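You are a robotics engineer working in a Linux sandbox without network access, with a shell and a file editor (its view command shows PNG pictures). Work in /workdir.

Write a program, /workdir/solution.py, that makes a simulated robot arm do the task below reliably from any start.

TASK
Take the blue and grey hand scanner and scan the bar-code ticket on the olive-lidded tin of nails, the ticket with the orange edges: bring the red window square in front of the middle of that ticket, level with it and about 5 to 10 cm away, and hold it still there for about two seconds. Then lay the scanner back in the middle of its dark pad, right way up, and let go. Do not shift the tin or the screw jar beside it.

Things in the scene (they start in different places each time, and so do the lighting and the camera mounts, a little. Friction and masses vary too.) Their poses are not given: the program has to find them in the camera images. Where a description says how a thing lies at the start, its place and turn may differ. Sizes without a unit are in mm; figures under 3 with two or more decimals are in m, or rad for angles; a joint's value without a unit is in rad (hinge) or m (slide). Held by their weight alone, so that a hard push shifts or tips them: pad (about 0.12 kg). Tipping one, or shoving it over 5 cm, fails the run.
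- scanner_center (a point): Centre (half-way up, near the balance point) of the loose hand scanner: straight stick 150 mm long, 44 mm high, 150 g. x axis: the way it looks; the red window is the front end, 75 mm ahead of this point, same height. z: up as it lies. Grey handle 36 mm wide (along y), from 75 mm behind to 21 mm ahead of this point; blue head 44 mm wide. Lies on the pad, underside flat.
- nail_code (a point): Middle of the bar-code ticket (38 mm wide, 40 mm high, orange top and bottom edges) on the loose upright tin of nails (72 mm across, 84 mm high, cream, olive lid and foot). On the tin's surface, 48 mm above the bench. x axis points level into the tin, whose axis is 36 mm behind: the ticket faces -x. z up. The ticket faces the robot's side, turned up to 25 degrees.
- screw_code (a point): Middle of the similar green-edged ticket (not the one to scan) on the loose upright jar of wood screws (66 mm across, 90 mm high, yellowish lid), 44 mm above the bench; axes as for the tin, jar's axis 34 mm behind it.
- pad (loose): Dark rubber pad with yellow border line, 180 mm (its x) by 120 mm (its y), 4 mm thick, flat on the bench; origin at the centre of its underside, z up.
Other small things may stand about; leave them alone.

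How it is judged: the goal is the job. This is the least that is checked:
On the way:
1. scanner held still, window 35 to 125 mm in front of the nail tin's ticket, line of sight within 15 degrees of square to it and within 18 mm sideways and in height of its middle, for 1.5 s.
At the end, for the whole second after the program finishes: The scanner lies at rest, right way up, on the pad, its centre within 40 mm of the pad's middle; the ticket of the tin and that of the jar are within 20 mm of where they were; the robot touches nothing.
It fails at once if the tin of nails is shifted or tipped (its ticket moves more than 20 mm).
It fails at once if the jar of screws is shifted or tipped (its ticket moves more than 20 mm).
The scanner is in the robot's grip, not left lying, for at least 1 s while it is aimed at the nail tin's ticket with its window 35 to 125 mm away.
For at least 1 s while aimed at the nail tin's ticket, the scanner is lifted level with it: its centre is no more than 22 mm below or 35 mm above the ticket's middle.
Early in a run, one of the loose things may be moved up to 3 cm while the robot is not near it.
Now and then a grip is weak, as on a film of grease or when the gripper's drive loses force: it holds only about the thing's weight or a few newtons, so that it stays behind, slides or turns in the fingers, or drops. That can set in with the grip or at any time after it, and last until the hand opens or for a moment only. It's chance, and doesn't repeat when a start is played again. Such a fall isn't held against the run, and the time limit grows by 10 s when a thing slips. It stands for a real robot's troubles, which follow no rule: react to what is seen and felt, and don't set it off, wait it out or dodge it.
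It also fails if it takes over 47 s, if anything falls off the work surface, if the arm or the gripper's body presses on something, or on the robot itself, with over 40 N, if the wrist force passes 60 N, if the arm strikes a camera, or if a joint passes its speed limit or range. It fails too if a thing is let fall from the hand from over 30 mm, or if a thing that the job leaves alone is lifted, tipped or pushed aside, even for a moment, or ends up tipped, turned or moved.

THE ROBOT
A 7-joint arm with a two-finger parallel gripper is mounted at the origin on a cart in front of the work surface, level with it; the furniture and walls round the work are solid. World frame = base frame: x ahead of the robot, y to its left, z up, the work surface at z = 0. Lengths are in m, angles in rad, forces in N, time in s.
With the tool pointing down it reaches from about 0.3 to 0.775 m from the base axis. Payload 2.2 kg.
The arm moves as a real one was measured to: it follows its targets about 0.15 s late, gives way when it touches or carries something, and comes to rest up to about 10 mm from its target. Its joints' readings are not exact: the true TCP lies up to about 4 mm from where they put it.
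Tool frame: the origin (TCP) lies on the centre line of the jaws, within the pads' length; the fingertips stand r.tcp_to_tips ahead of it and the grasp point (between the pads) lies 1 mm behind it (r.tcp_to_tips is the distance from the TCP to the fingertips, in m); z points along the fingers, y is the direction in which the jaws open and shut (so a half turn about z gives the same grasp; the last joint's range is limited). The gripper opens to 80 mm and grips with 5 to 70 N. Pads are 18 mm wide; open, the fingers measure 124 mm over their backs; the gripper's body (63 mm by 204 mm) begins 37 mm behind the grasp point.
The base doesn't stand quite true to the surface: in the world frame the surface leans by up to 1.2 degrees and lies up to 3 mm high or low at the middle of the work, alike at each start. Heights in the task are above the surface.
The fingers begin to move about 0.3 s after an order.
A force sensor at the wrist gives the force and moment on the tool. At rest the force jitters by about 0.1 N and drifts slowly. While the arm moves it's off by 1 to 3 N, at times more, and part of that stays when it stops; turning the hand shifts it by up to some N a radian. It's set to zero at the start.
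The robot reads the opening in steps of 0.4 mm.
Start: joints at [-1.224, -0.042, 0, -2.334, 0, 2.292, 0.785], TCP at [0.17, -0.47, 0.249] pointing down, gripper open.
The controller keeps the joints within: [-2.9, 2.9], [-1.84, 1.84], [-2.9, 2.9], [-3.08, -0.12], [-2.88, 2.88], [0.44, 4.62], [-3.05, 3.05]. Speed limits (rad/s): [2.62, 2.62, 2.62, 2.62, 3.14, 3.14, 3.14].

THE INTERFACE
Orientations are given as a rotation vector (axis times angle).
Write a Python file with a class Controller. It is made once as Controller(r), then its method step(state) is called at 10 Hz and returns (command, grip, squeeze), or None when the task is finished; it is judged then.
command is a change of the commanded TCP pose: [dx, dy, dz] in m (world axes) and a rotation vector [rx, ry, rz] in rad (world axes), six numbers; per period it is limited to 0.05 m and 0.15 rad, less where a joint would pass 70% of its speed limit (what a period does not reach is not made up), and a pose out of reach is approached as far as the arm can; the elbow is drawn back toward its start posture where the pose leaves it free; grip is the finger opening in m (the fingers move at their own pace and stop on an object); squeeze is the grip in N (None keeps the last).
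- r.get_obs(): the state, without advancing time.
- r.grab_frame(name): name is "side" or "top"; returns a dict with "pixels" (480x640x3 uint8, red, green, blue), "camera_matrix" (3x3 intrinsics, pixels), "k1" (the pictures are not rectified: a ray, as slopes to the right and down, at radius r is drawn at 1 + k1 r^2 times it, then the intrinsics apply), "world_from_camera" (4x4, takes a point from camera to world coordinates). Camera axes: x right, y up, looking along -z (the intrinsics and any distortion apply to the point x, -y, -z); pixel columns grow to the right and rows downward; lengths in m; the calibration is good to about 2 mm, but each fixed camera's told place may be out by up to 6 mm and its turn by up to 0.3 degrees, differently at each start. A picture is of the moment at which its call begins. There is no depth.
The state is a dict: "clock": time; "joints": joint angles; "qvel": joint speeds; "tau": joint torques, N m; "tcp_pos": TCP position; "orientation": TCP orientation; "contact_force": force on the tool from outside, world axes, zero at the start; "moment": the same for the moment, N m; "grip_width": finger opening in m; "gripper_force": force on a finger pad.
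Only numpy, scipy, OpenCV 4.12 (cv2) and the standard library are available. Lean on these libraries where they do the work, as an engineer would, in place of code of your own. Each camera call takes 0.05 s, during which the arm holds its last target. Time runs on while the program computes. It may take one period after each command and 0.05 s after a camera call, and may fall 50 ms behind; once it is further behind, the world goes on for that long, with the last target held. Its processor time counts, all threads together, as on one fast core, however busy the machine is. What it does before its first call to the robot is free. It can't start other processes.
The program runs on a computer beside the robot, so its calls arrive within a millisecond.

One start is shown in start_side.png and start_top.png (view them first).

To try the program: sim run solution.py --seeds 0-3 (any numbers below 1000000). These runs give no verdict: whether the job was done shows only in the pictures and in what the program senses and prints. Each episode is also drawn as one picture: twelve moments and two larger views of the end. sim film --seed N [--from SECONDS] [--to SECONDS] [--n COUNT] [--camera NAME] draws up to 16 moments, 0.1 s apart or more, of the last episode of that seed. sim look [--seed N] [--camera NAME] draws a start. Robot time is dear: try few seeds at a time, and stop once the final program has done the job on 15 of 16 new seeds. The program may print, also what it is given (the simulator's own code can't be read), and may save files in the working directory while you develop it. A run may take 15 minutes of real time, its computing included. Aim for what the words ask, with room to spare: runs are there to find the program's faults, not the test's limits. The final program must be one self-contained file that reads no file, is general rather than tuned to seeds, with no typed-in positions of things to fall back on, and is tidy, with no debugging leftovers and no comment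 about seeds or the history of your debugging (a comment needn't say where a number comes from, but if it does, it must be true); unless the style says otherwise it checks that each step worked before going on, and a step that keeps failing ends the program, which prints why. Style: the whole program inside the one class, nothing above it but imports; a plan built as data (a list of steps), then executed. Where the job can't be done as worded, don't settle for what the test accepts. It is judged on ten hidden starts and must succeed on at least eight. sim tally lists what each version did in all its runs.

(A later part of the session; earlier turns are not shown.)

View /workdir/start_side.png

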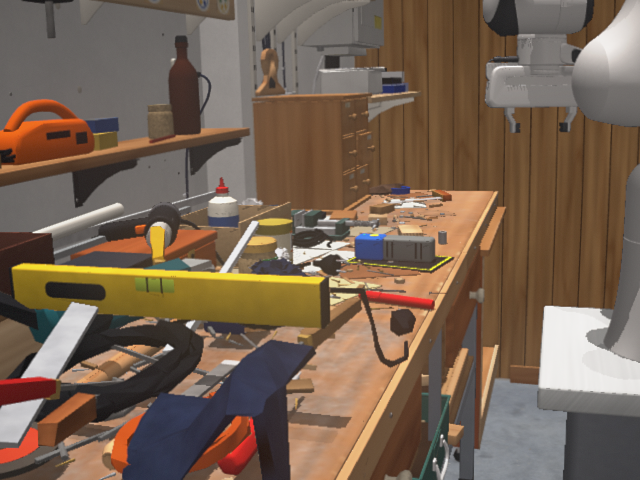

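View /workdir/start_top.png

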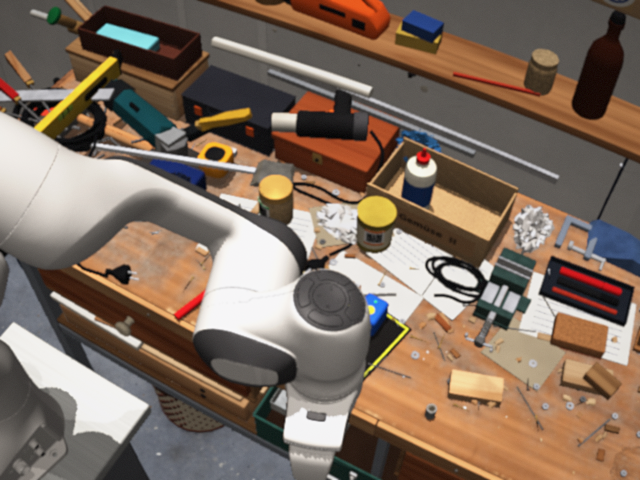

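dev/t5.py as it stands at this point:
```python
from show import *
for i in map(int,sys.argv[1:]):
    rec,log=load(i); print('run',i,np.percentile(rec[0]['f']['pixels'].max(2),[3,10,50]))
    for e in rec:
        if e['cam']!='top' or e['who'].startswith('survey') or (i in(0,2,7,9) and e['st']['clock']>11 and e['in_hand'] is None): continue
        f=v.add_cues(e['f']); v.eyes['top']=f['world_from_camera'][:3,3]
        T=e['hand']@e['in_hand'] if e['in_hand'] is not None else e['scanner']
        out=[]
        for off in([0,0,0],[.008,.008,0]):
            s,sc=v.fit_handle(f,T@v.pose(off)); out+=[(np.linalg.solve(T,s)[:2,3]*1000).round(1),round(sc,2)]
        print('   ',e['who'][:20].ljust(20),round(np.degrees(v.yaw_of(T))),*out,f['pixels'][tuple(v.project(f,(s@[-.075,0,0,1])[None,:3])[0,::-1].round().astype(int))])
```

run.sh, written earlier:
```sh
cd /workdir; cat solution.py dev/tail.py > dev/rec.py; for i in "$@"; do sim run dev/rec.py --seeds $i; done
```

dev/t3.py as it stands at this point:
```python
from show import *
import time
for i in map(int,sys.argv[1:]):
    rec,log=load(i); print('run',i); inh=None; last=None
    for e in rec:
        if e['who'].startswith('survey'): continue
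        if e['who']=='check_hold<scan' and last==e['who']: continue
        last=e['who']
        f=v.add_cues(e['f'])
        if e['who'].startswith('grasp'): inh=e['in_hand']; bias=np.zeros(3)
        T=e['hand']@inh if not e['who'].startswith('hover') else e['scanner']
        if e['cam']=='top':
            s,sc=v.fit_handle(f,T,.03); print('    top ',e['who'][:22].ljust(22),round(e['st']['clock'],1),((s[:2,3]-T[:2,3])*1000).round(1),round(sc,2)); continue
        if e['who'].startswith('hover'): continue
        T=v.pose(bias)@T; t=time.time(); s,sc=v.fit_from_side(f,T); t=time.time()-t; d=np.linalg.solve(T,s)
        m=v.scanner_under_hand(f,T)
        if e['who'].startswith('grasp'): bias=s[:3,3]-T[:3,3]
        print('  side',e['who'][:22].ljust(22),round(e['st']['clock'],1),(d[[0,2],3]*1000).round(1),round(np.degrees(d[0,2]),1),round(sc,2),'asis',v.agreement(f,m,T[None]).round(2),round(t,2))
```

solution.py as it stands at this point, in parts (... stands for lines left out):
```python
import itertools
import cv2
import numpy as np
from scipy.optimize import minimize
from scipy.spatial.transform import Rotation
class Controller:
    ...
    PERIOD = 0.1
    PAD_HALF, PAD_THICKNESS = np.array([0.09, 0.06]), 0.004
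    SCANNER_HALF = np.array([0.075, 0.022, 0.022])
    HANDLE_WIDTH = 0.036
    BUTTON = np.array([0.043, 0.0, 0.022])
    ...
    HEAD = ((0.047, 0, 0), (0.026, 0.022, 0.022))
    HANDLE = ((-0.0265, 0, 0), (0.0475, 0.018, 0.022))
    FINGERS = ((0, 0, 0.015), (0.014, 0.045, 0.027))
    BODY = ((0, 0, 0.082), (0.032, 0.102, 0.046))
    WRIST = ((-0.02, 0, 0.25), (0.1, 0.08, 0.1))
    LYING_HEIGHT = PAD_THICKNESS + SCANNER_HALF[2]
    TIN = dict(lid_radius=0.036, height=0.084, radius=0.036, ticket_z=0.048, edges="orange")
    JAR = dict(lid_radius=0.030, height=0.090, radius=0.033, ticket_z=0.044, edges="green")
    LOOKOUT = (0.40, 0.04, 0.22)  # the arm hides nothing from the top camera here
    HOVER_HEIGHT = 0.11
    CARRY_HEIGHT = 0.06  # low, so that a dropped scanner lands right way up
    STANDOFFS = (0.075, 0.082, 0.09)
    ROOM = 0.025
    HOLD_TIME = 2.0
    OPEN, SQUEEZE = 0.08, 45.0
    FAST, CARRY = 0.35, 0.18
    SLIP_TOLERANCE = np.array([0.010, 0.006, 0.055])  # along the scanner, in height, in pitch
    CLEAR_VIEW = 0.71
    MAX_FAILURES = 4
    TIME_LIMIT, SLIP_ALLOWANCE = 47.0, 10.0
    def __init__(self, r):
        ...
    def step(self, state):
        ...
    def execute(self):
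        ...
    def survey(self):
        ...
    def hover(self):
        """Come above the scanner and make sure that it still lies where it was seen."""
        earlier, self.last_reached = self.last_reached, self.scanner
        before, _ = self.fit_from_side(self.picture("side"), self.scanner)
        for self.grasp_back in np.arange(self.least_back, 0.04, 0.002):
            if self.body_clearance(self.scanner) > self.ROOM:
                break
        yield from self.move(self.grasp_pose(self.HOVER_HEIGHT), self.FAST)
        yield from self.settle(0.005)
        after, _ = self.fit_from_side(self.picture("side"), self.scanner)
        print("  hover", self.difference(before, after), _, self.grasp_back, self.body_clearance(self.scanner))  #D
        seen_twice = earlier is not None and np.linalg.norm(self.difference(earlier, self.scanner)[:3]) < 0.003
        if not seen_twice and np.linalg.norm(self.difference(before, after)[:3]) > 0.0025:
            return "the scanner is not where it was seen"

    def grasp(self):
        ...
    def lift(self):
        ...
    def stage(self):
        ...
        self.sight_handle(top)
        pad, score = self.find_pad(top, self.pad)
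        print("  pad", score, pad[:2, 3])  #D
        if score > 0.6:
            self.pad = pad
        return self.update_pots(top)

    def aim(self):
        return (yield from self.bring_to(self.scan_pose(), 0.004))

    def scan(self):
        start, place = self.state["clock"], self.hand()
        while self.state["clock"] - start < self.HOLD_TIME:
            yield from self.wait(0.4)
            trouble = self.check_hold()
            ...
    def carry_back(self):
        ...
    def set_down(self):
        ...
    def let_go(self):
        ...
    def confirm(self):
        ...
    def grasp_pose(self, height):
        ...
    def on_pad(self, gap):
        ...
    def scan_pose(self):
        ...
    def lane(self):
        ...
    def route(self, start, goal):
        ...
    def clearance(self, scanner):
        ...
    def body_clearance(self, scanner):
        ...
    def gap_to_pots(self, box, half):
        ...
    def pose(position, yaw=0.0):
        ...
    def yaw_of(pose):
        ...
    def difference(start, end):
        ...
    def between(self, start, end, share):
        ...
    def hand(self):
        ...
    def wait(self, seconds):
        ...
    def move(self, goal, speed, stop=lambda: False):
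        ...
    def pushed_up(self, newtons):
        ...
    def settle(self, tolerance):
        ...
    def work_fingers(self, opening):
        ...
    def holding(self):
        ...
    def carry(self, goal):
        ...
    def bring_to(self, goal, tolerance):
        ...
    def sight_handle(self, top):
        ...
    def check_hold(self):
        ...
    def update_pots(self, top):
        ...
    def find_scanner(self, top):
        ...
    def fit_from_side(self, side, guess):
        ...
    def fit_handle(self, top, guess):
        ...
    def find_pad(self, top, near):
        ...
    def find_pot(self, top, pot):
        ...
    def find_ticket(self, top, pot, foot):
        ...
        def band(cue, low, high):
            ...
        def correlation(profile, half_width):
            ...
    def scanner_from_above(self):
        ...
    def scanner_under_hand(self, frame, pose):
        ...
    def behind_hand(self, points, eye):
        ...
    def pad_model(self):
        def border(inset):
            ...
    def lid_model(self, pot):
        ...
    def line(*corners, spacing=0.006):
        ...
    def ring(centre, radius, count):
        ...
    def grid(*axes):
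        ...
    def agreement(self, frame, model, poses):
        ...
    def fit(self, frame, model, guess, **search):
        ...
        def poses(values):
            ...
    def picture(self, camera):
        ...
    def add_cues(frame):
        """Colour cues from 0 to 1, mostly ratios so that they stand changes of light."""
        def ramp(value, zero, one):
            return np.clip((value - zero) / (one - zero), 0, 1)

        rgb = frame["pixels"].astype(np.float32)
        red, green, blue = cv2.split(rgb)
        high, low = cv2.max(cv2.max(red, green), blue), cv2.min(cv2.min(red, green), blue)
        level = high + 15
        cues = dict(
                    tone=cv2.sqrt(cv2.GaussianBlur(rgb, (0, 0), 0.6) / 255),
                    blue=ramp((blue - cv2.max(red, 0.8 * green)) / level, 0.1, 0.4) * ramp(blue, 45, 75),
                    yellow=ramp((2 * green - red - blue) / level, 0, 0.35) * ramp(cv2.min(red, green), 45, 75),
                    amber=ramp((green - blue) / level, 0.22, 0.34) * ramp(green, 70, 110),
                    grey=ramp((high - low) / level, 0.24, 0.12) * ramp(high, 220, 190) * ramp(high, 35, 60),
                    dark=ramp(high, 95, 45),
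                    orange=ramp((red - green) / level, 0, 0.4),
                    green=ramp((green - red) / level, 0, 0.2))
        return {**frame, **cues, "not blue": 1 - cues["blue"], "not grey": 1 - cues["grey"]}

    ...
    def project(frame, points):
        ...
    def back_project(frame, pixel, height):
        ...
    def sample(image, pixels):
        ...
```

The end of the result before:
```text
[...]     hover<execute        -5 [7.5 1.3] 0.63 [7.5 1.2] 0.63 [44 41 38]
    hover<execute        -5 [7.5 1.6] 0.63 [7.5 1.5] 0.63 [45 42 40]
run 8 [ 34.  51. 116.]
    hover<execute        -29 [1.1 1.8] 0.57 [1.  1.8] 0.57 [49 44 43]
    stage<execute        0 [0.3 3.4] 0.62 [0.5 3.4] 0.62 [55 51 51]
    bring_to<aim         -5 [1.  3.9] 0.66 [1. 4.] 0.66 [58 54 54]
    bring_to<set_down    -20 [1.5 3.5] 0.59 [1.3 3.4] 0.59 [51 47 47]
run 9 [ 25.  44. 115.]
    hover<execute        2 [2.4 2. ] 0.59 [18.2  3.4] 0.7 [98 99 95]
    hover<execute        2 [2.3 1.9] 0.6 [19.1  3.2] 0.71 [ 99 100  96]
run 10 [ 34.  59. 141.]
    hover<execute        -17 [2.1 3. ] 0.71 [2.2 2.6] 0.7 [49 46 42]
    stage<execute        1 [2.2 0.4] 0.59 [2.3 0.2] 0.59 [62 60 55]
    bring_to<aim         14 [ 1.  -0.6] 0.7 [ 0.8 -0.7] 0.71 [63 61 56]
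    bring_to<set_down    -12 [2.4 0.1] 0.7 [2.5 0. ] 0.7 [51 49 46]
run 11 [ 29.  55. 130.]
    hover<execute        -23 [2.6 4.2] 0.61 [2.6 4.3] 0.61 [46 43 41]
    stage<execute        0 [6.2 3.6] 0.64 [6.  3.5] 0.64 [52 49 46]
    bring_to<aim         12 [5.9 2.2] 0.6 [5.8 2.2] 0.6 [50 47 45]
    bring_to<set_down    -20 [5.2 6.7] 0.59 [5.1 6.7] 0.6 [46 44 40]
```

```bash
cd /workdir; python3 - <<'E'
s=open('solution.py').read()
s=s.replace("ramp(high, 35, 60)","ramp(high, 0.55 * shade, 0.85 * shade)").replace("        level = high + 15\n","        level, shade = high + 15, float(np.percentile(high[::4, ::4], 10)) + 1\n").replace("ramp(high, 220, 190)","ramp(high, 235, 210)")
open('solution.py','w').write(s)
s=open('dev/t3.py').read()
s=s.replace("        if e['cam']=='top':\n","        if e['cam']=='top':\n            continue\n").replace("T=v.pose(bias)@T;","dist=np.linalg.norm(T[:3,3]-f['world_from_camera'][:3,3]); T=v.pose(bias*dist)@T;").replace("bias=s[:3,3]-T[:3,3]","bias=(s[:3,3]-T[:3,3])/dist; print(np.percentile(f['pixels'].max(2),10))")
open('dev/t3.py','w').write(s)
E
python3 dev/t5.py 1 5 7 8 9 10 11; python3 dev/t3.py 3 5 6 8 10 11
```

```text
run 1 [ 31.  53. 134.]
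    hover<execute        -15 [1.2 0.8] 0.74 [1.2 0.8] 0.74 [50 48 46]
    grasp<execute        -15 [2.4 7. ] 0.73 [2.5 7.1] 0.73 [50 47 45]
    stage<execute        0 [4.7 8.6] 0.65 [4.5 8.5] 0.65 [57 56 53]
    aim<execute          20 [6.6 9.8] 0.88 [6.7 9.8] 0.88 [56 55 52]
    scan<execute         20 [6.5 9.6] 0.88 [6.4 9.7] 0.88 [55 53 50]
run 5 [ 32.  57. 136.]
    hover<execute        8 [2.5 0.5] 0.7 [2.3 0.5] 0.69 [50 48 50]
    stage<execute        1 [ 5.7 -3.3] 0.67 [ 5.9 -3.3] 0.67 [52 48 49]
    bring_to<aim         -16 [ 6.7 -4.6] 0.71 [ 6.8 -4.5] 0.71 [47 46 47]
    bring_to<aim         -17 [ 6.7 -4.9] 0.7 [ 6.7 -5. ] 0.71 [46 43 45]
    bring_to<set_down    -4 [ 3.3 -2.3] 0.68 [ 3.4 -2.2] 0.68 [45 42 43]
    bring_to<set_down    -3 [ 4.9 -0.7] 0.63 [ 4.9 -0.8] 0.65 [46 43 43]
    bring_to<set_down    -3 [ 3.5 -1.6] 0.68 [ 3.5 -1.7] 0.69 [45 42 42]
run 7 [ 28.   49.9 125. ]
    hover<execute        -5 [4. 1.] 0.7 [4.1 1.1] 0.7 [40 38 35]
    hover<execute        -5 [3.9 1.5] 0.7 [3.8 1.4] 0.7 [45 41 39]
run 8 [ 34.  51. 116.]
    hover<execute        -29 [0.4 1.7] 0.63 [0.6 1.7] 0.63 [49 44 43]
    stage<execute        0 [0.8 4. ] 0.67 [1.  3.9] 0.67 [55 51 51]
    bring_to<aim         -5 [1.4 4.3] 0.69 [1.4 4.2] 0.68 [58 54 54]
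    bring_to<set_down    -20 [1.  3.7] 0.63 [1.  3.7] 0.63 [51 47 47]
run 9 [ 25.  44. 115.]
    hover<execute        2 [2.5 1.3] 0.74 [2.5 1.4] 0.74 [35 36 34]
    hover<execute        2 [2.7 1.4] 0.73 [2.7 1.4] 0.73 [36 36 36]
run 10 [ 34.  59. 141.]
    hover<execute        -17 [2.1 3.1] 0.79 [2.1 2.8] 0.79 [49 46 42]
    stage<execute        1 [2.4 0.6] 0.61 [2.4 0.5] 0.61 [62 60 55]
    bring_to<aim         14 [ 0.7 -0.4] 0.72 [ 0.8 -0.5] 0.72 [63 61 56]
    bring_to<set_down    -12 [2.4 0.3] 0.77 [2.2 0.4] 0.76 [51 49 46]
run 11 [ 29.  55. 130.]
    hover<execute        -23 [2.6 4.2] 0.72 [2.4 4.1] 0.72 [46 43 41]
    stage<execute        0 [6.7 4. ] 0.68 [6.8 3.9] 0.68 [56 52 49]
    bring_to<aim         12 [5.5 2.6] 0.68 [5.3 2.5] 0.68 [50 47 45]
    bring_to<set_down    -20 [4.3 6.7] 0.68 [4.4 6.8] 0.69 [46 44 40]
run 3
61.0
  side grasp<execute          6.8 [ 1.9 -9.1] 0.5 0.85 asis [0.5] 0.15
  side check_hold<lift        7.5 [-0.2  0.9] -0.4 0.8 asis [0.78] 0.12
  side check_hold<stage       9.8 [-1.3  1.3] 0.7 0.72 asis [0.69] 0.13
  side check_hold<bring_to    11.3 [0.8 1.3] -1.5 0.67 asis [0.65] 0.1
  side check_hold<scan        11.8 [0.3 1.1] -1.4 0.67 asis [0.65] 0.09
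  side check_hold<carry_back  15.4 [0.2 0.4] -0.0 0.8 asis [0.8] 0.13
  side check_hold<bring_to    16.7 [-0.1  0.4] -0.4 0.87 asis [0.87] 0.13
run 5
62.0
  side grasp<execute          6.6 [13.9 -8.6] -0.3 0.73 asis [0.38] 0.11
  side check_hold<lift        7.3 [-0.7  1.2] 0.2 0.82 asis [0.77] 0.12
  side check_hold<stage       9.3 [-0.2  3.3] -2.6 0.73 asis [0.67] 0.12
  side check_hold<bring_to    10.8 [-0.8  2.7] 0.1 0.83 asis [0.57] 0.1
  side check_hold<bring_to    11.6 [-1.4  2.6] 1.0 0.82 asis [0.55] 0.09
  side check_hold<scan        12.1 [-1.5  2.5] 1.1 0.82 asis [0.55] 0.1
  side check_hold<carry_back  15.5 [-0.7  1.7] 0.5 0.85 asis [0.74] 0.09
  side check_hold<bring_to    16.7 [-1.1  2. ] -0.5 0.7 asis [0.66] 0.11
  side check_hold<bring_to    17.6 [-1.3  1.7] -0.2 0.74 asis [0.7] 0.13
  side check_hold<bring_to    18.9 [-1.2  1.8] -0.4 0.72 asis [0.68] 0.13
run 6
63.0
  side grasp<execute          6.9 [-5.3 -9.6] 1.5 0.82 asis [0.41] 0.12
  side check_hold<lift        7.7 [ -1.6 -11.2] 1.1 0.81 asis [0.47] 0.12
  side check_hold<carry_back  8.4 [ -0.8 -11.5] 1.9 0.79 asis [0.48] 0.11
  side check_hold<bring_to    9.6 [ -0.7 -12.4] 1.7 0.78 asis [0.45] 0.13
63.0
  side grasp<execute          19.2 [-4.8 -9.5] 0.7 0.8 asis [0.34] 0.12
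  side check_hold<lift        19.9 [0.5 1. ] 0.1 0.84 asis [0.81] 0.12
  side check_hold<stage       22.4 [-1.8 -0.3] -0.3 0.71 asis [0.67] 0.11
  side check_hold<bring_to    24.4 [-0.1  5.5] -6.0 0.56 asis [0.53] 0.1
  side check_hold<scan        25.0 [-0.2  5.9] -6.4 0.56 asis [0.53] 0.09
  side check_hold<carry_back  29.4 [-0.   0.9] 0.3 0.82 asis [0.81] 0.12
  side check_hold<bring_to    30.7 [ 0.1 -0.6] 0.9 0.79 asis [0.79] 0.11
  side check_hold<bring_to    31.4 [ 0.2 -0. ] 0.8 0.78 asis [0.77] 0.12
run 8
60.0
  side grasp<execute          7.0 [-2.3  2.8] -0.5 0.79 asis [0.71] 0.1
  side check_hold<lift        7.8 [ 1.6 -0.3] -1.0 0.84 asis [0.8] 0.1
  side check_hold<stage       10.6 [-0.6  1.4] -1.6 0.81 asis [0.76] 0.12
  side check_hold<bring_to    12.5 [0.6 1.5] -2.5 0.76 asis [0.72] 0.1
  side check_hold<scan        13.1 [0.8 1.4] -2.5 0.76 asis [0.71] 0.09
  side check_hold<carry_back  17.3 [ 1.  -0.6] -0.9 0.84 asis [0.81] 0.1
  side check_hold<bring_to    18.5 [ 1.3 -1.2] -0.8 0.84 asis [0.79] 0.1
run 10
69.0
  side grasp<execute          6.8 [-1.7  7.4] -0.3 0.8 asis [0.51] 0.09
  side check_hold<lift        7.6 [0.7 0.2] -0.8 0.79 asis [0.78] 0.1
  side check_hold<stage       10.0 [-1.6  2. ] -0.4 0.62 asis [0.57] 0.11
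  side check_hold<bring_to    12.0 [-0.6  0.8] -0.4 0.78 asis [0.76] 0.11
  side check_hold<scan        12.6 [-0.5  0.4] -0.0 0.79 asis [0.78] 0.1
  side check_hold<carry_back  16.0 [ 0.4 -0.2] -0.4 0.84 asis [0.83] 0.09
  side check_hold<bring_to    17.2 [ 0.3 -0.1] -0.8 0.83 asis [0.82] 0.09
run 11
74.0
  side grasp<execute          6.3 [  6.  -13.8] -0.7 0.74 asis [0.29] 0.09
  side check_hold<lift        7.0 [1.1 0.1] -0.3 0.85 asis [0.84] 0.09
  side check_hold<stage       8.9 [-1.2 -0.4] -0.6 0.8 asis [0.77] 0.11
  side check_hold<bring_to    10.9 [-0.2  0.6] -1.4 0.74 asis [0.72] 0.1
  side check_hold<scan        11.5 [-0.2  0.5] -1.6 0.74 asis [0.73] 0.11
  side check_hold<carry_back  14.4 [0.8 0.3] -0.7 0.88 asis [0.87] 0.09
  side check_hold<bring_to    15.7 [0.7 0. ] -0.5 0.76 asis [0.76] 0.1
```

```bash
cd /workdir; python3 - <<'E'
s=open('solution.py').read()
l='        before, _ = self.fit_from_side(self.picture("side"), self.scanner)\n'
s=s.replace(l,'').replace("                break\n        yield from self.move(self.grasp_pose(self.HOVER","                break\n"+l+"        yield from self.move(self.grasp_pose(self.HOVER")
s=s.replace('''    def aim(self):
''','''    def aim(self):
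        print("  clear", self.clearance(self.scan_pose()), self.clearance(self.on_pad(0)))  #D
''')
open('solution.py','w').write(s)
E
bash dev/run.sh 5 7 10 11 12 13 > log1.txt; grep -v "^1 run\|drawn" log1.txt | sed 's/np.float64//; s/\(\.[0-9]\{4\}\)[0-9]*/\1/g'
```

```text
seed 5: ran (44.45 s, 2.3 s of it while the program computed)
  peaks (forces smoothed over 0.04 s; joint_speed as a share of its limit): {'wrist_N': 9.47, 'joint_speed': 0.34}
  printed:
      scanner 0.9371 (array([ 0.4963, -0.4024]), (-5.3697))
      pad 0.8861 [ 0.484 -0.411]
      pots 1.8 [ 0.564  -0.3031] -9.9999 0.85 [ 0.6254 -0.1058] 0.74
      hover [-0.0008  0.0001  0.0016  0.0026  0.0274 -0.    ] 0.6543 0.0360 0.0261
      grasp [ 0.0018 -0.0002 -0.0017] 0.6417 44.7393
      hold 7.9 [0.0024 0.0022] -0.3 0.78 44.7 0.0359
      by lane
      hold 10.8 [0.0022 0.0024] 0.2 0.86 44.7 0.0359
      handle [ 0.0049 -0.0012] 0.7109
      pad 0.9501 [ 0.4846 -0.4112]
      pots 10.8 [ 0.5639 -0.3032] -10.25 0.85 [ 0.6264 -0.1054] 0.72
      clear 0.0750 0.0419
      hold 12.1 [0.0027 0.0018] 1.3 0.83 44.7 0.0359
      handle [0.005  0.0004] 0.7360
      error 12.1 [ 0.0002 -0.0011  0.0011 -0.0033  0.0051 -0.0108]
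      hold 12.7 [0.0027 0.0018] 1.3 0.83 44.7 0.0359
      hold 13.2 [0.0025 0.0011] 2.2 0.84 25.3 0.0359
      hold 13.7 [ 0.0014 -0.0069] 11.1 0.83 45.0 0.0359
    13.7 s, scan: the scanner slipped in the fingers
      hold 15.2 [ 0.0004 -0.0004] -0.3 0.87 45.0 0.0359
      hold 16.1 [ 0.0008 -0.0009] -0.8 0.81 45.0 0.0359
      handle [0.0063 0.014 ] 0.6116
      error 16.1 [-0.0008 -0.0157  0.0029 -0.006  -0.0066 -0.0068]
      hold 16.8 [ 0.0009 -0.0013] -0.5 0.8 45.0 0.0359
      handle [-0.0084 -0.0196] 0.6429
      error 16.8 [ 0.0154  0.0336  0.0009  0.0056  0.0041 -0.0029]
      hold 18.2 [-0.0002  0.    ] -1.1 0.71 45.0 0.0359
      handle [-0.0033  0.0101] 0.6236
      error 18.2 [-0.0067 -0.0275  0.0032 -0.0086  0.0056 -0.0078]
    Setting the scanner down although the scanner stays 29 mm from its place.
      scanner 0.9198 (array([ 0.4888, -0.3923]), (-2.4888))
      pad 0.8646 [ 0.484 -0.411]
      pots 22.6 [ 0.5639 -0.3032] -10.25 0.85 [ 0.6254 -0.1058] 0.73
    22.6 s, confirm: the ticket is still to be scanned
      hover [-0.0004  0.      0.0013  0.0002  0.0044  0.    ] 0.6625 0.022 0.0252
      grasp [ 0.0018 -0.0002 -0.0017] 0.6755 44.6663
      hold 28.6 [0.0024 0.0018] -0.0 0.78 44.6 0.0359
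      by lane
      hold 31.4 [0.002  0.0021] 0.3 0.86 44.6 0.0359
      handle [ 0.005  -0.0011] 0.7155
      pad 0.9503 [ 0.4844 -0.4112]
      pots 31.4 [ 0.5639 -0.3032] -10.25 0.85 [ 0.6266 -0.1054] 0.31
      clear 0.0750 0.0281
      hold 32.7 [0.0019 0.0025] 0.5 0.81 44.6 0.0359
      handle [ 0.0055 -0.0012] 0.7276
      error 32.7 [-0.0002  0.0012  0.001  -0.0012  0.0074 -0.0107]
      hold 33.3 [0.0018 0.0024] 0.5 0.81 44.6 0.0359
      hold 33.8 [0.0019 0.0024] 0.4 0.8 44.6 0.0359
      hold 34.2 [0.0025 0.0021] 0.9 0.81 44.6 0.0359
      hold 34.8 [0.0024 0.0019] 1.1 0.81 44.6 0.0359
      drift [ 0.0006  0.0006  0.0001  0.0003 -0.0005  0.0016]
      hold 34.9 [0.0023 0.0017] 1.2 0.81 44.6 0.0359
      by lane
      hold 37.3 [0.0022 0.0012] 0.3 0.86 44.6 0.0359
      hold 38.5 [0.0026 0.0006] -0.3 0.75 44.6 0.0359
      handle [ 0.0042 -0.0003] 0.6230
      error 38.5 [ 0.0005 -0.0002  0.0001 -0.0076  0.0115 -0.0033]
      scanner 0.9352 (array([ 0.4783, -0.4096]), (-3.0647))
      pad 0.8824 [ 0.4848 -0.4108]
      pots 43.0 [ 0.5639 -0.3032] -10.25 0.85 [ 0.6266 -0.1052] 0.73
      offset 0.0066
    Done at 43.0 s: ticket scanned, scanner back on its pad.
    rec 12
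seed 7: ran (22.15 s, 1.05 s of it while the program computed)
  peaks (forces smoothed over 0.04 s; joint_speed as a share of its limit): {'wrist_N': 4.69, 'joint_speed': 0.34}
  printed:
      scanner 0.9376 (array([ 0.4178, -0.4401]), (1.9983))
      pad 0.8882 [ 0.422  -0.4406]
      pots 1.8 [ 0.5739 -0.3489] -12.0 0.85 [ 0.6421 -0.0906] 0.8
      hover [ 0.0005  0.     -0.0011 -0.0002  0.0059 -0.    ] 0.7304 0.002 0.0931
      grasp [0.0018 0.0001 0.0006] 0.7517 44.7246
      hold 8.1 [-0.    -0.001] 2.9 0.8 45.0 0.0359
      hold 10.0 [-0.0013 -0.0002] 2.4 0.79 45.0 0.0359
      handle [0.0005 0.0046] 0.5635
      pad 0.9659 [ 0.4216 -0.4406]
      pots 10.0 [ 0.5739 -0.3489] -12.0 0.85 [ 0.5618 -0.3543] 0.01
      clear 0.0750 0.0697
      hold 11.7 [-0.0006 -0.0006] 1.6 0.77 45.0 0.0359
      handle [0.0014 0.0057] 0.6116
      error 11.7 [-0.0018  0.0009  0.0019  0.0027  0.0111 -0.0034]
      hold 12.3 [-0.0006 -0.0008] 1.9 0.76 45.0 0.0359
      hold 12.8 [-0.0008 -0.0009] 1.9 0.76 45.0 0.0359
      hold 13.3 [ 0.0001 -0.0008] 2.8 0.76 45.0 0.0359
      hold 13.8 [-0.0002 -0.0009] 2.8 0.76 45.0 0.0359
      drift [ 0.001   0.0016 -0.0001  0.0019  0.0001 -0.0061]
      hold 13.9 [ 0.0002 -0.0008] 2.8 0.76 45.0 0.0359
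      hold 15.2 [ 0.0008 -0.0012] 2.4 0.85 45.0 0.0359
      hold 16.4 [ 0.0006 -0.0013] 2.6 0.75 45.0 0.0359
      handle [0.0015 0.0045] 0.6619
      error 16.4 [-0.0009 -0.0006 -0.0009 -0.0107 -0.0062  0.0101]
      scanner 0.9334 (array([ 0.4186, -0.4395]), (-9.5496))
      pad 0.8895 [ 0.4223 -0.4406]
      pots 20.7 [ 0.5739 -0.3489] -12.0 0.85 [ 0.6427 -0.0903] 0.79
      offset 0.0038
    Done at 20.7 s: ticket scanned, scanner back on its pad.
    rec 13
seed 10: ran (21.6 s, 1.1 s of it while the program computed)
  peaks (forces smoothed over 0.04 s; joint_speed as a share of its limit): {'wrist_N': 9.2, 'joint_speed': 0.34}
  printed:
      scanner 0.8701 (array([ 0.4504, -0.3202]), (-5.3188))
      pad 0.7843 [ 0.445  -0.3273]
      pots 1.8 [ 0.6311 -0.1478] -16.25 0.82 [ 0.6032 -0.3623] 0.69
      hover [-0.      0.     -0.0003  0.0001  0.0011  0.    ] 0.6720 0.002 0.0930
      grasp [ 0.004  -0.0004 -0.0051] 0.6630 44.7654
      hold 7.3 [0.0015 0.0005] -0.0 0.79 44.7 0.0359
      hold 9.3 [-0.0003  0.0016] -1.0 0.56 44.7 0.0359
      handle [0.0056 0.0029] 0.5425
      pad 0.8469 [ 0.445  -0.3277]
      pots 9.3 [ 0.6311 -0.1479] -16.5 0.82 [ 0.6031 -0.3623] 0.69
      clear 0.0749 0.0506
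      hold 10.8 [-0.0003  0.0098] -8.6 0.59 44.7 0.0359
      handle [0.0053 0.0021] 0.5325
      error 10.8 [ 0.0006  0.0021  0.0004  0.0041 -0.0056 -0.0042]
      hold 11.3 [-0.0004  0.0097] -8.5 0.59 44.7 0.0359
      hold 11.8 [-0.0004  0.0097] -8.4 0.58 44.7 0.0359
      hold 12.3 [-0.0002  0.0097] -8.5 0.59 44.7 0.0359
      hold 12.8 [-0.0003  0.0099] -8.6 0.59 44.7 0.0359
      drift [-0.     -0.     -0.      0.      0.     -0.0052]
      hold 12.8 [-0.0003  0.0097] -8.4 0.59 44.7 0.0359
      hold 14.7 [0.0008 0.0001] 0.1 0.76 44.7 0.0359
      hold 15.9 [0.0006 0.0005] 0.0 0.71 44.7 0.0359
      handle [0.0033 0.0021] 0.7439
      error 15.9 [ 0.0005 -0.0008 -0.0001 -0.0038  0.0043  0.011 ]
      scanner 0.8700 (array([ 0.4411, -0.326 ]), (2.7160))
      pad 0.7755 [ 0.4453 -0.3276]
      pots 20.2 [ 0.6311 -0.148 ] -16.5 0.82 [ 0.6031 -0.3623] 0.69
      offset 0.0044
    Done at 20.2 s: ticket scanned, scanner back on its pad.
    rec 14
seed 11: ran (27.12 s, 1.32 s of it while the program computed)
  peaks (forces smoothed over 0.04 s; joint_speed as a share of its limit): {'wrist_N': 7.3, 'joint_speed': 0.4}
  printed:
      scanner 0.9097 (array([ 0.5027, -0.4433]), (10.4986))
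      pad 0.8566 [ 0.5102 -0.4338]
      pots 1.8 [ 0.6107 -0.1659] -21.25 0.82 [ 0.5899 -0.2708] 0.75
      hover [ 0.      0.     -0.      0.0003 -0.0017  0.    ] 0.7363 0.002 0.0683
      grasp [0.0142 0.0027 0.0022] 0.7508 44.7197
      hold 8.1 [-0.0001 -0.0005] -0.3 0.77 44.7 0.0359
      by lane
      hold 11.7 [0.0014 0.0031] -0.6 0.64 44.7 0.0359
      handle [0.0029 0.0016] 0.7648
      pad 0.9376 [ 0.51   -0.4338]
      pots 11.7 [ 0.6106 -0.1658] -21.25 0.82 [ 0.5899 -0.2708] 0.75
      clear 0.0750 0.0524
      hold 13.3 [0.001  0.0069] -3.1 0.71 44.7 0.0359
      handle [ 0.003  -0.0022] 0.8006
      error 13.3 [-0.0001  0.0048  0.0006  0.002  -0.0037 -0.0038]
      hold 14.1 [0.001  0.0067] -3.5 0.69 44.7 0.0359
      handle [ 0.0027 -0.0023] 0.8112
      error 14.1 [-0.0004  0.0021  0.0006  0.0021 -0.0038  0.0029]
      hold 14.6 [0.0006 0.0067] -3.5 0.69 44.7 0.0359
      hold 15.1 [0.0007 0.0067] -3.6 0.69 44.7 0.0359
      hold 15.6 [0.0008 0.0067] -3.5 0.69 44.7 0.0359
      hold 16.1 [0.0011 0.0067] -3.4 0.69 44.7 0.0359
      drift [ 0.0001  0.0005  0.      0.0002 -0.0001 -0.0052]
      hold 16.2 [0.0008 0.0068] -3.6 0.69 44.7 0.0359
      by lane
      hold 19.8 [-0.0002  0.0003] -0.3 0.79 44.7 0.0359
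      hold 21.1 [-0.0001  0.    ] -0.1 0.74 44.7 0.0359
      handle [0.0024 0.0038] 0.7024
      error 21.1 [-0.001  -0.0057 -0.0004 -0.006   0.0149  0.0038]
      scanner 0.8953 (array([ 0.506 , -0.4275]), (6.3916))
      pad 0.8658 [ 0.51   -0.4338]
      pots 25.7 [ 0.6106 -0.1658] -21.25 0.82 [ 0.5901 -0.271 ] 0.76
      offset 0.0074
    Done at 25.7 s: ticket scanned, scanner back on its pad.
    rec 15
seed 12: ran (22.76 s, 1.06 s of it while the program computed)
  peaks (forces smoothed over 0.04 s; joint_speed as a share of its limit): {'wrist_N': 6.45, 'joint_speed': 0.34}
  printed:
      scanner 0.9328 (array([ 0.4206, -0.4428]), (-16.4220))
      pad 0.8881 [ 0.4311 -0.4436]
      pots 1.8 [ 0.6283 -0.3181] -13.7499 0.9 [ 0.6187 -0.1581] 0.77
      hover [-0.0002  0.0001 -0.0007 -0.0008 -0.0026  0.    ] 0.8335 0.002 0.1182
      grasp [ 0.0047 -0.0014  0.0005] 0.8300 44.7497
      hold 8.0 [0.0009 0.0006] -0.9 0.9 44.7 0.0359
      hold 10.0 [-0.0007  0.0006] -0.3 0.83 44.7 0.0359
      handle [0.0033 0.0044] 0.7128
      pad 0.9645 [ 0.4307 -0.4433]
      pots 10.0 [ 0.6287 -0.3178] -13.2500 0.89 [0.7385 0.0404] 0.03
      clear 0.0750 0.1098
      hold 11.7 [0.0004 0.0012] -0.7 0.81 44.7 0.0359
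      handle [0.0045 0.0048] 0.7245
      error 11.7 [-0.0036  0.0003  0.0018  0.0026  0.0174 -0.0036]
      hold 12.3 [0.0006 0.001 ] -0.5 0.81 44.7 0.0359
      hold 12.8 [0.0004 0.0011] -0.6 0.81 44.7 0.0359
      hold 13.3 [0.0005 0.0011] -0.5 0.81 44.7 0.0359
      hold 13.8 [0.0005 0.0012] -0.7 0.81 44.7 0.0359
      drift [-0.      0.0001 -0.      0.0002  0.0002 -0.0037]
      hold 13.9 [0.0005 0.0011] -0.6 0.81 44.7 0.0359
      hold 15.4 [0.0016 0.0004] -0.9 0.88 44.7 0.0359
      hold 16.6 [0.0007 0.0004] -0.0 0.75 44.7 0.0359
      handle [0.0028 0.0028] 0.6747
      error 16.6 [ 0.0018  0.0014 -0.0009 -0.0026 -0.009   0.0078]
      scanner 0.9312 (array([ 0.427 , -0.4425]), (-16.7269))
      pad 0.8829 [ 0.4307 -0.4434]
      pots 21.3 [ 0.6285 -0.3182] -13.9999 0.9 [ 0.6187 -0.1581] 0.77
      offset 0.0038
    Done at 21.3 s: ticket scanned, scanner back on its pad.
    rec 16
seed 13: ran (21.75 s, 1.1 s of it while the program computed)
  peaks (forces smoothed over 0.04 s; joint_speed as a share of its limit): {'wrist_N': 6.61, 'joint_speed': 0.34}
  printed:
      scanner 0.8833 (array([ 0.4534, -0.3592]), (-16.1688))
      pad 0.7999 [ 0.4555 -0.3674]
      pots 1.8 [ 0.6324 -0.2611] -9.9999 0.8 [ 0.6199 -0.1181] 0.76
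      hover [ 0.0002 -0.0001 -0.0005 -0.001  -0.0035 -0.    ] 0.8321 0.002 0.0860
      grasp [-0.0021  0.0006  0.0007] 0.8258 44.7906
      hold 7.7 [-0.0005 -0.0005] -0.1 0.89 44.8 0.0359
      hold 9.6 [-0.0025  0.0007] -0.7 0.83 44.8 0.0359
      handle [0.0051 0.0061] 0.5957
      pad 0.9116 [ 0.4554 -0.3676]
      pots 9.6 [ 0.6324 -0.2611] -9.9999 0.8 [ 0.6218 -0.1218] 0.0
      clear 0.0750 0.0842
      hold 11.2 [-0.0008 -0.0007] -0.3 0.81 44.8 0.0359
      handle [0.0047 0.0064] 0.5821
      error 11.2 [ 0.0003  0.0014  0.0005  0.0019  0.0046 -0.0127]
      hold 11.8 [-0.0009 -0.0007] -0.3 0.81 44.8 0.0359
      hold 12.3 [-0.0008 -0.0007] -0.3 0.81 44.8 0.0359
      hold 12.8 [-0.0011 -0.0006] -0.4 0.81 44.8 0.0359
      hold 13.2 [-0.001  -0.0006] -0.3 0.81 44.8 0.0359
      hold 13.7 [-0.0009 -0.0006] -0.3 0.81 44.8 0.0359
      drift [-0.     -0.      0.      0.0002 -0.0001 -0.0015]
      hold 13.8 [-0.001  -0.0006] -0.3 0.81 44.8 0.0359
      hold 15.2 [ 0.0004 -0.0005] -0.4 0.87 44.8 0.0359
      hold 16.0 [ 0.0003 -0.001 ] -0.6 0.8 44.8 0.0359
      handle [0.0042 0.0051] 0.6925
      error 16.0 [ 0.001  -0.0009  0.0008  0.0022 -0.0094  0.0105]
      scanner 0.8864 (array([ 0.4515, -0.3655]), (-17.3259))
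      pad 0.8480 [ 0.4553 -0.3677]
      pots 20.3 [ 0.6324 -0.2611] -9.9999 0.8 [ 0.6199 -0.1181] 0.76
      offset 0.0043
    Done at 20.3 s: ticket scanned, scanner back on its pad.
    rec 17
```

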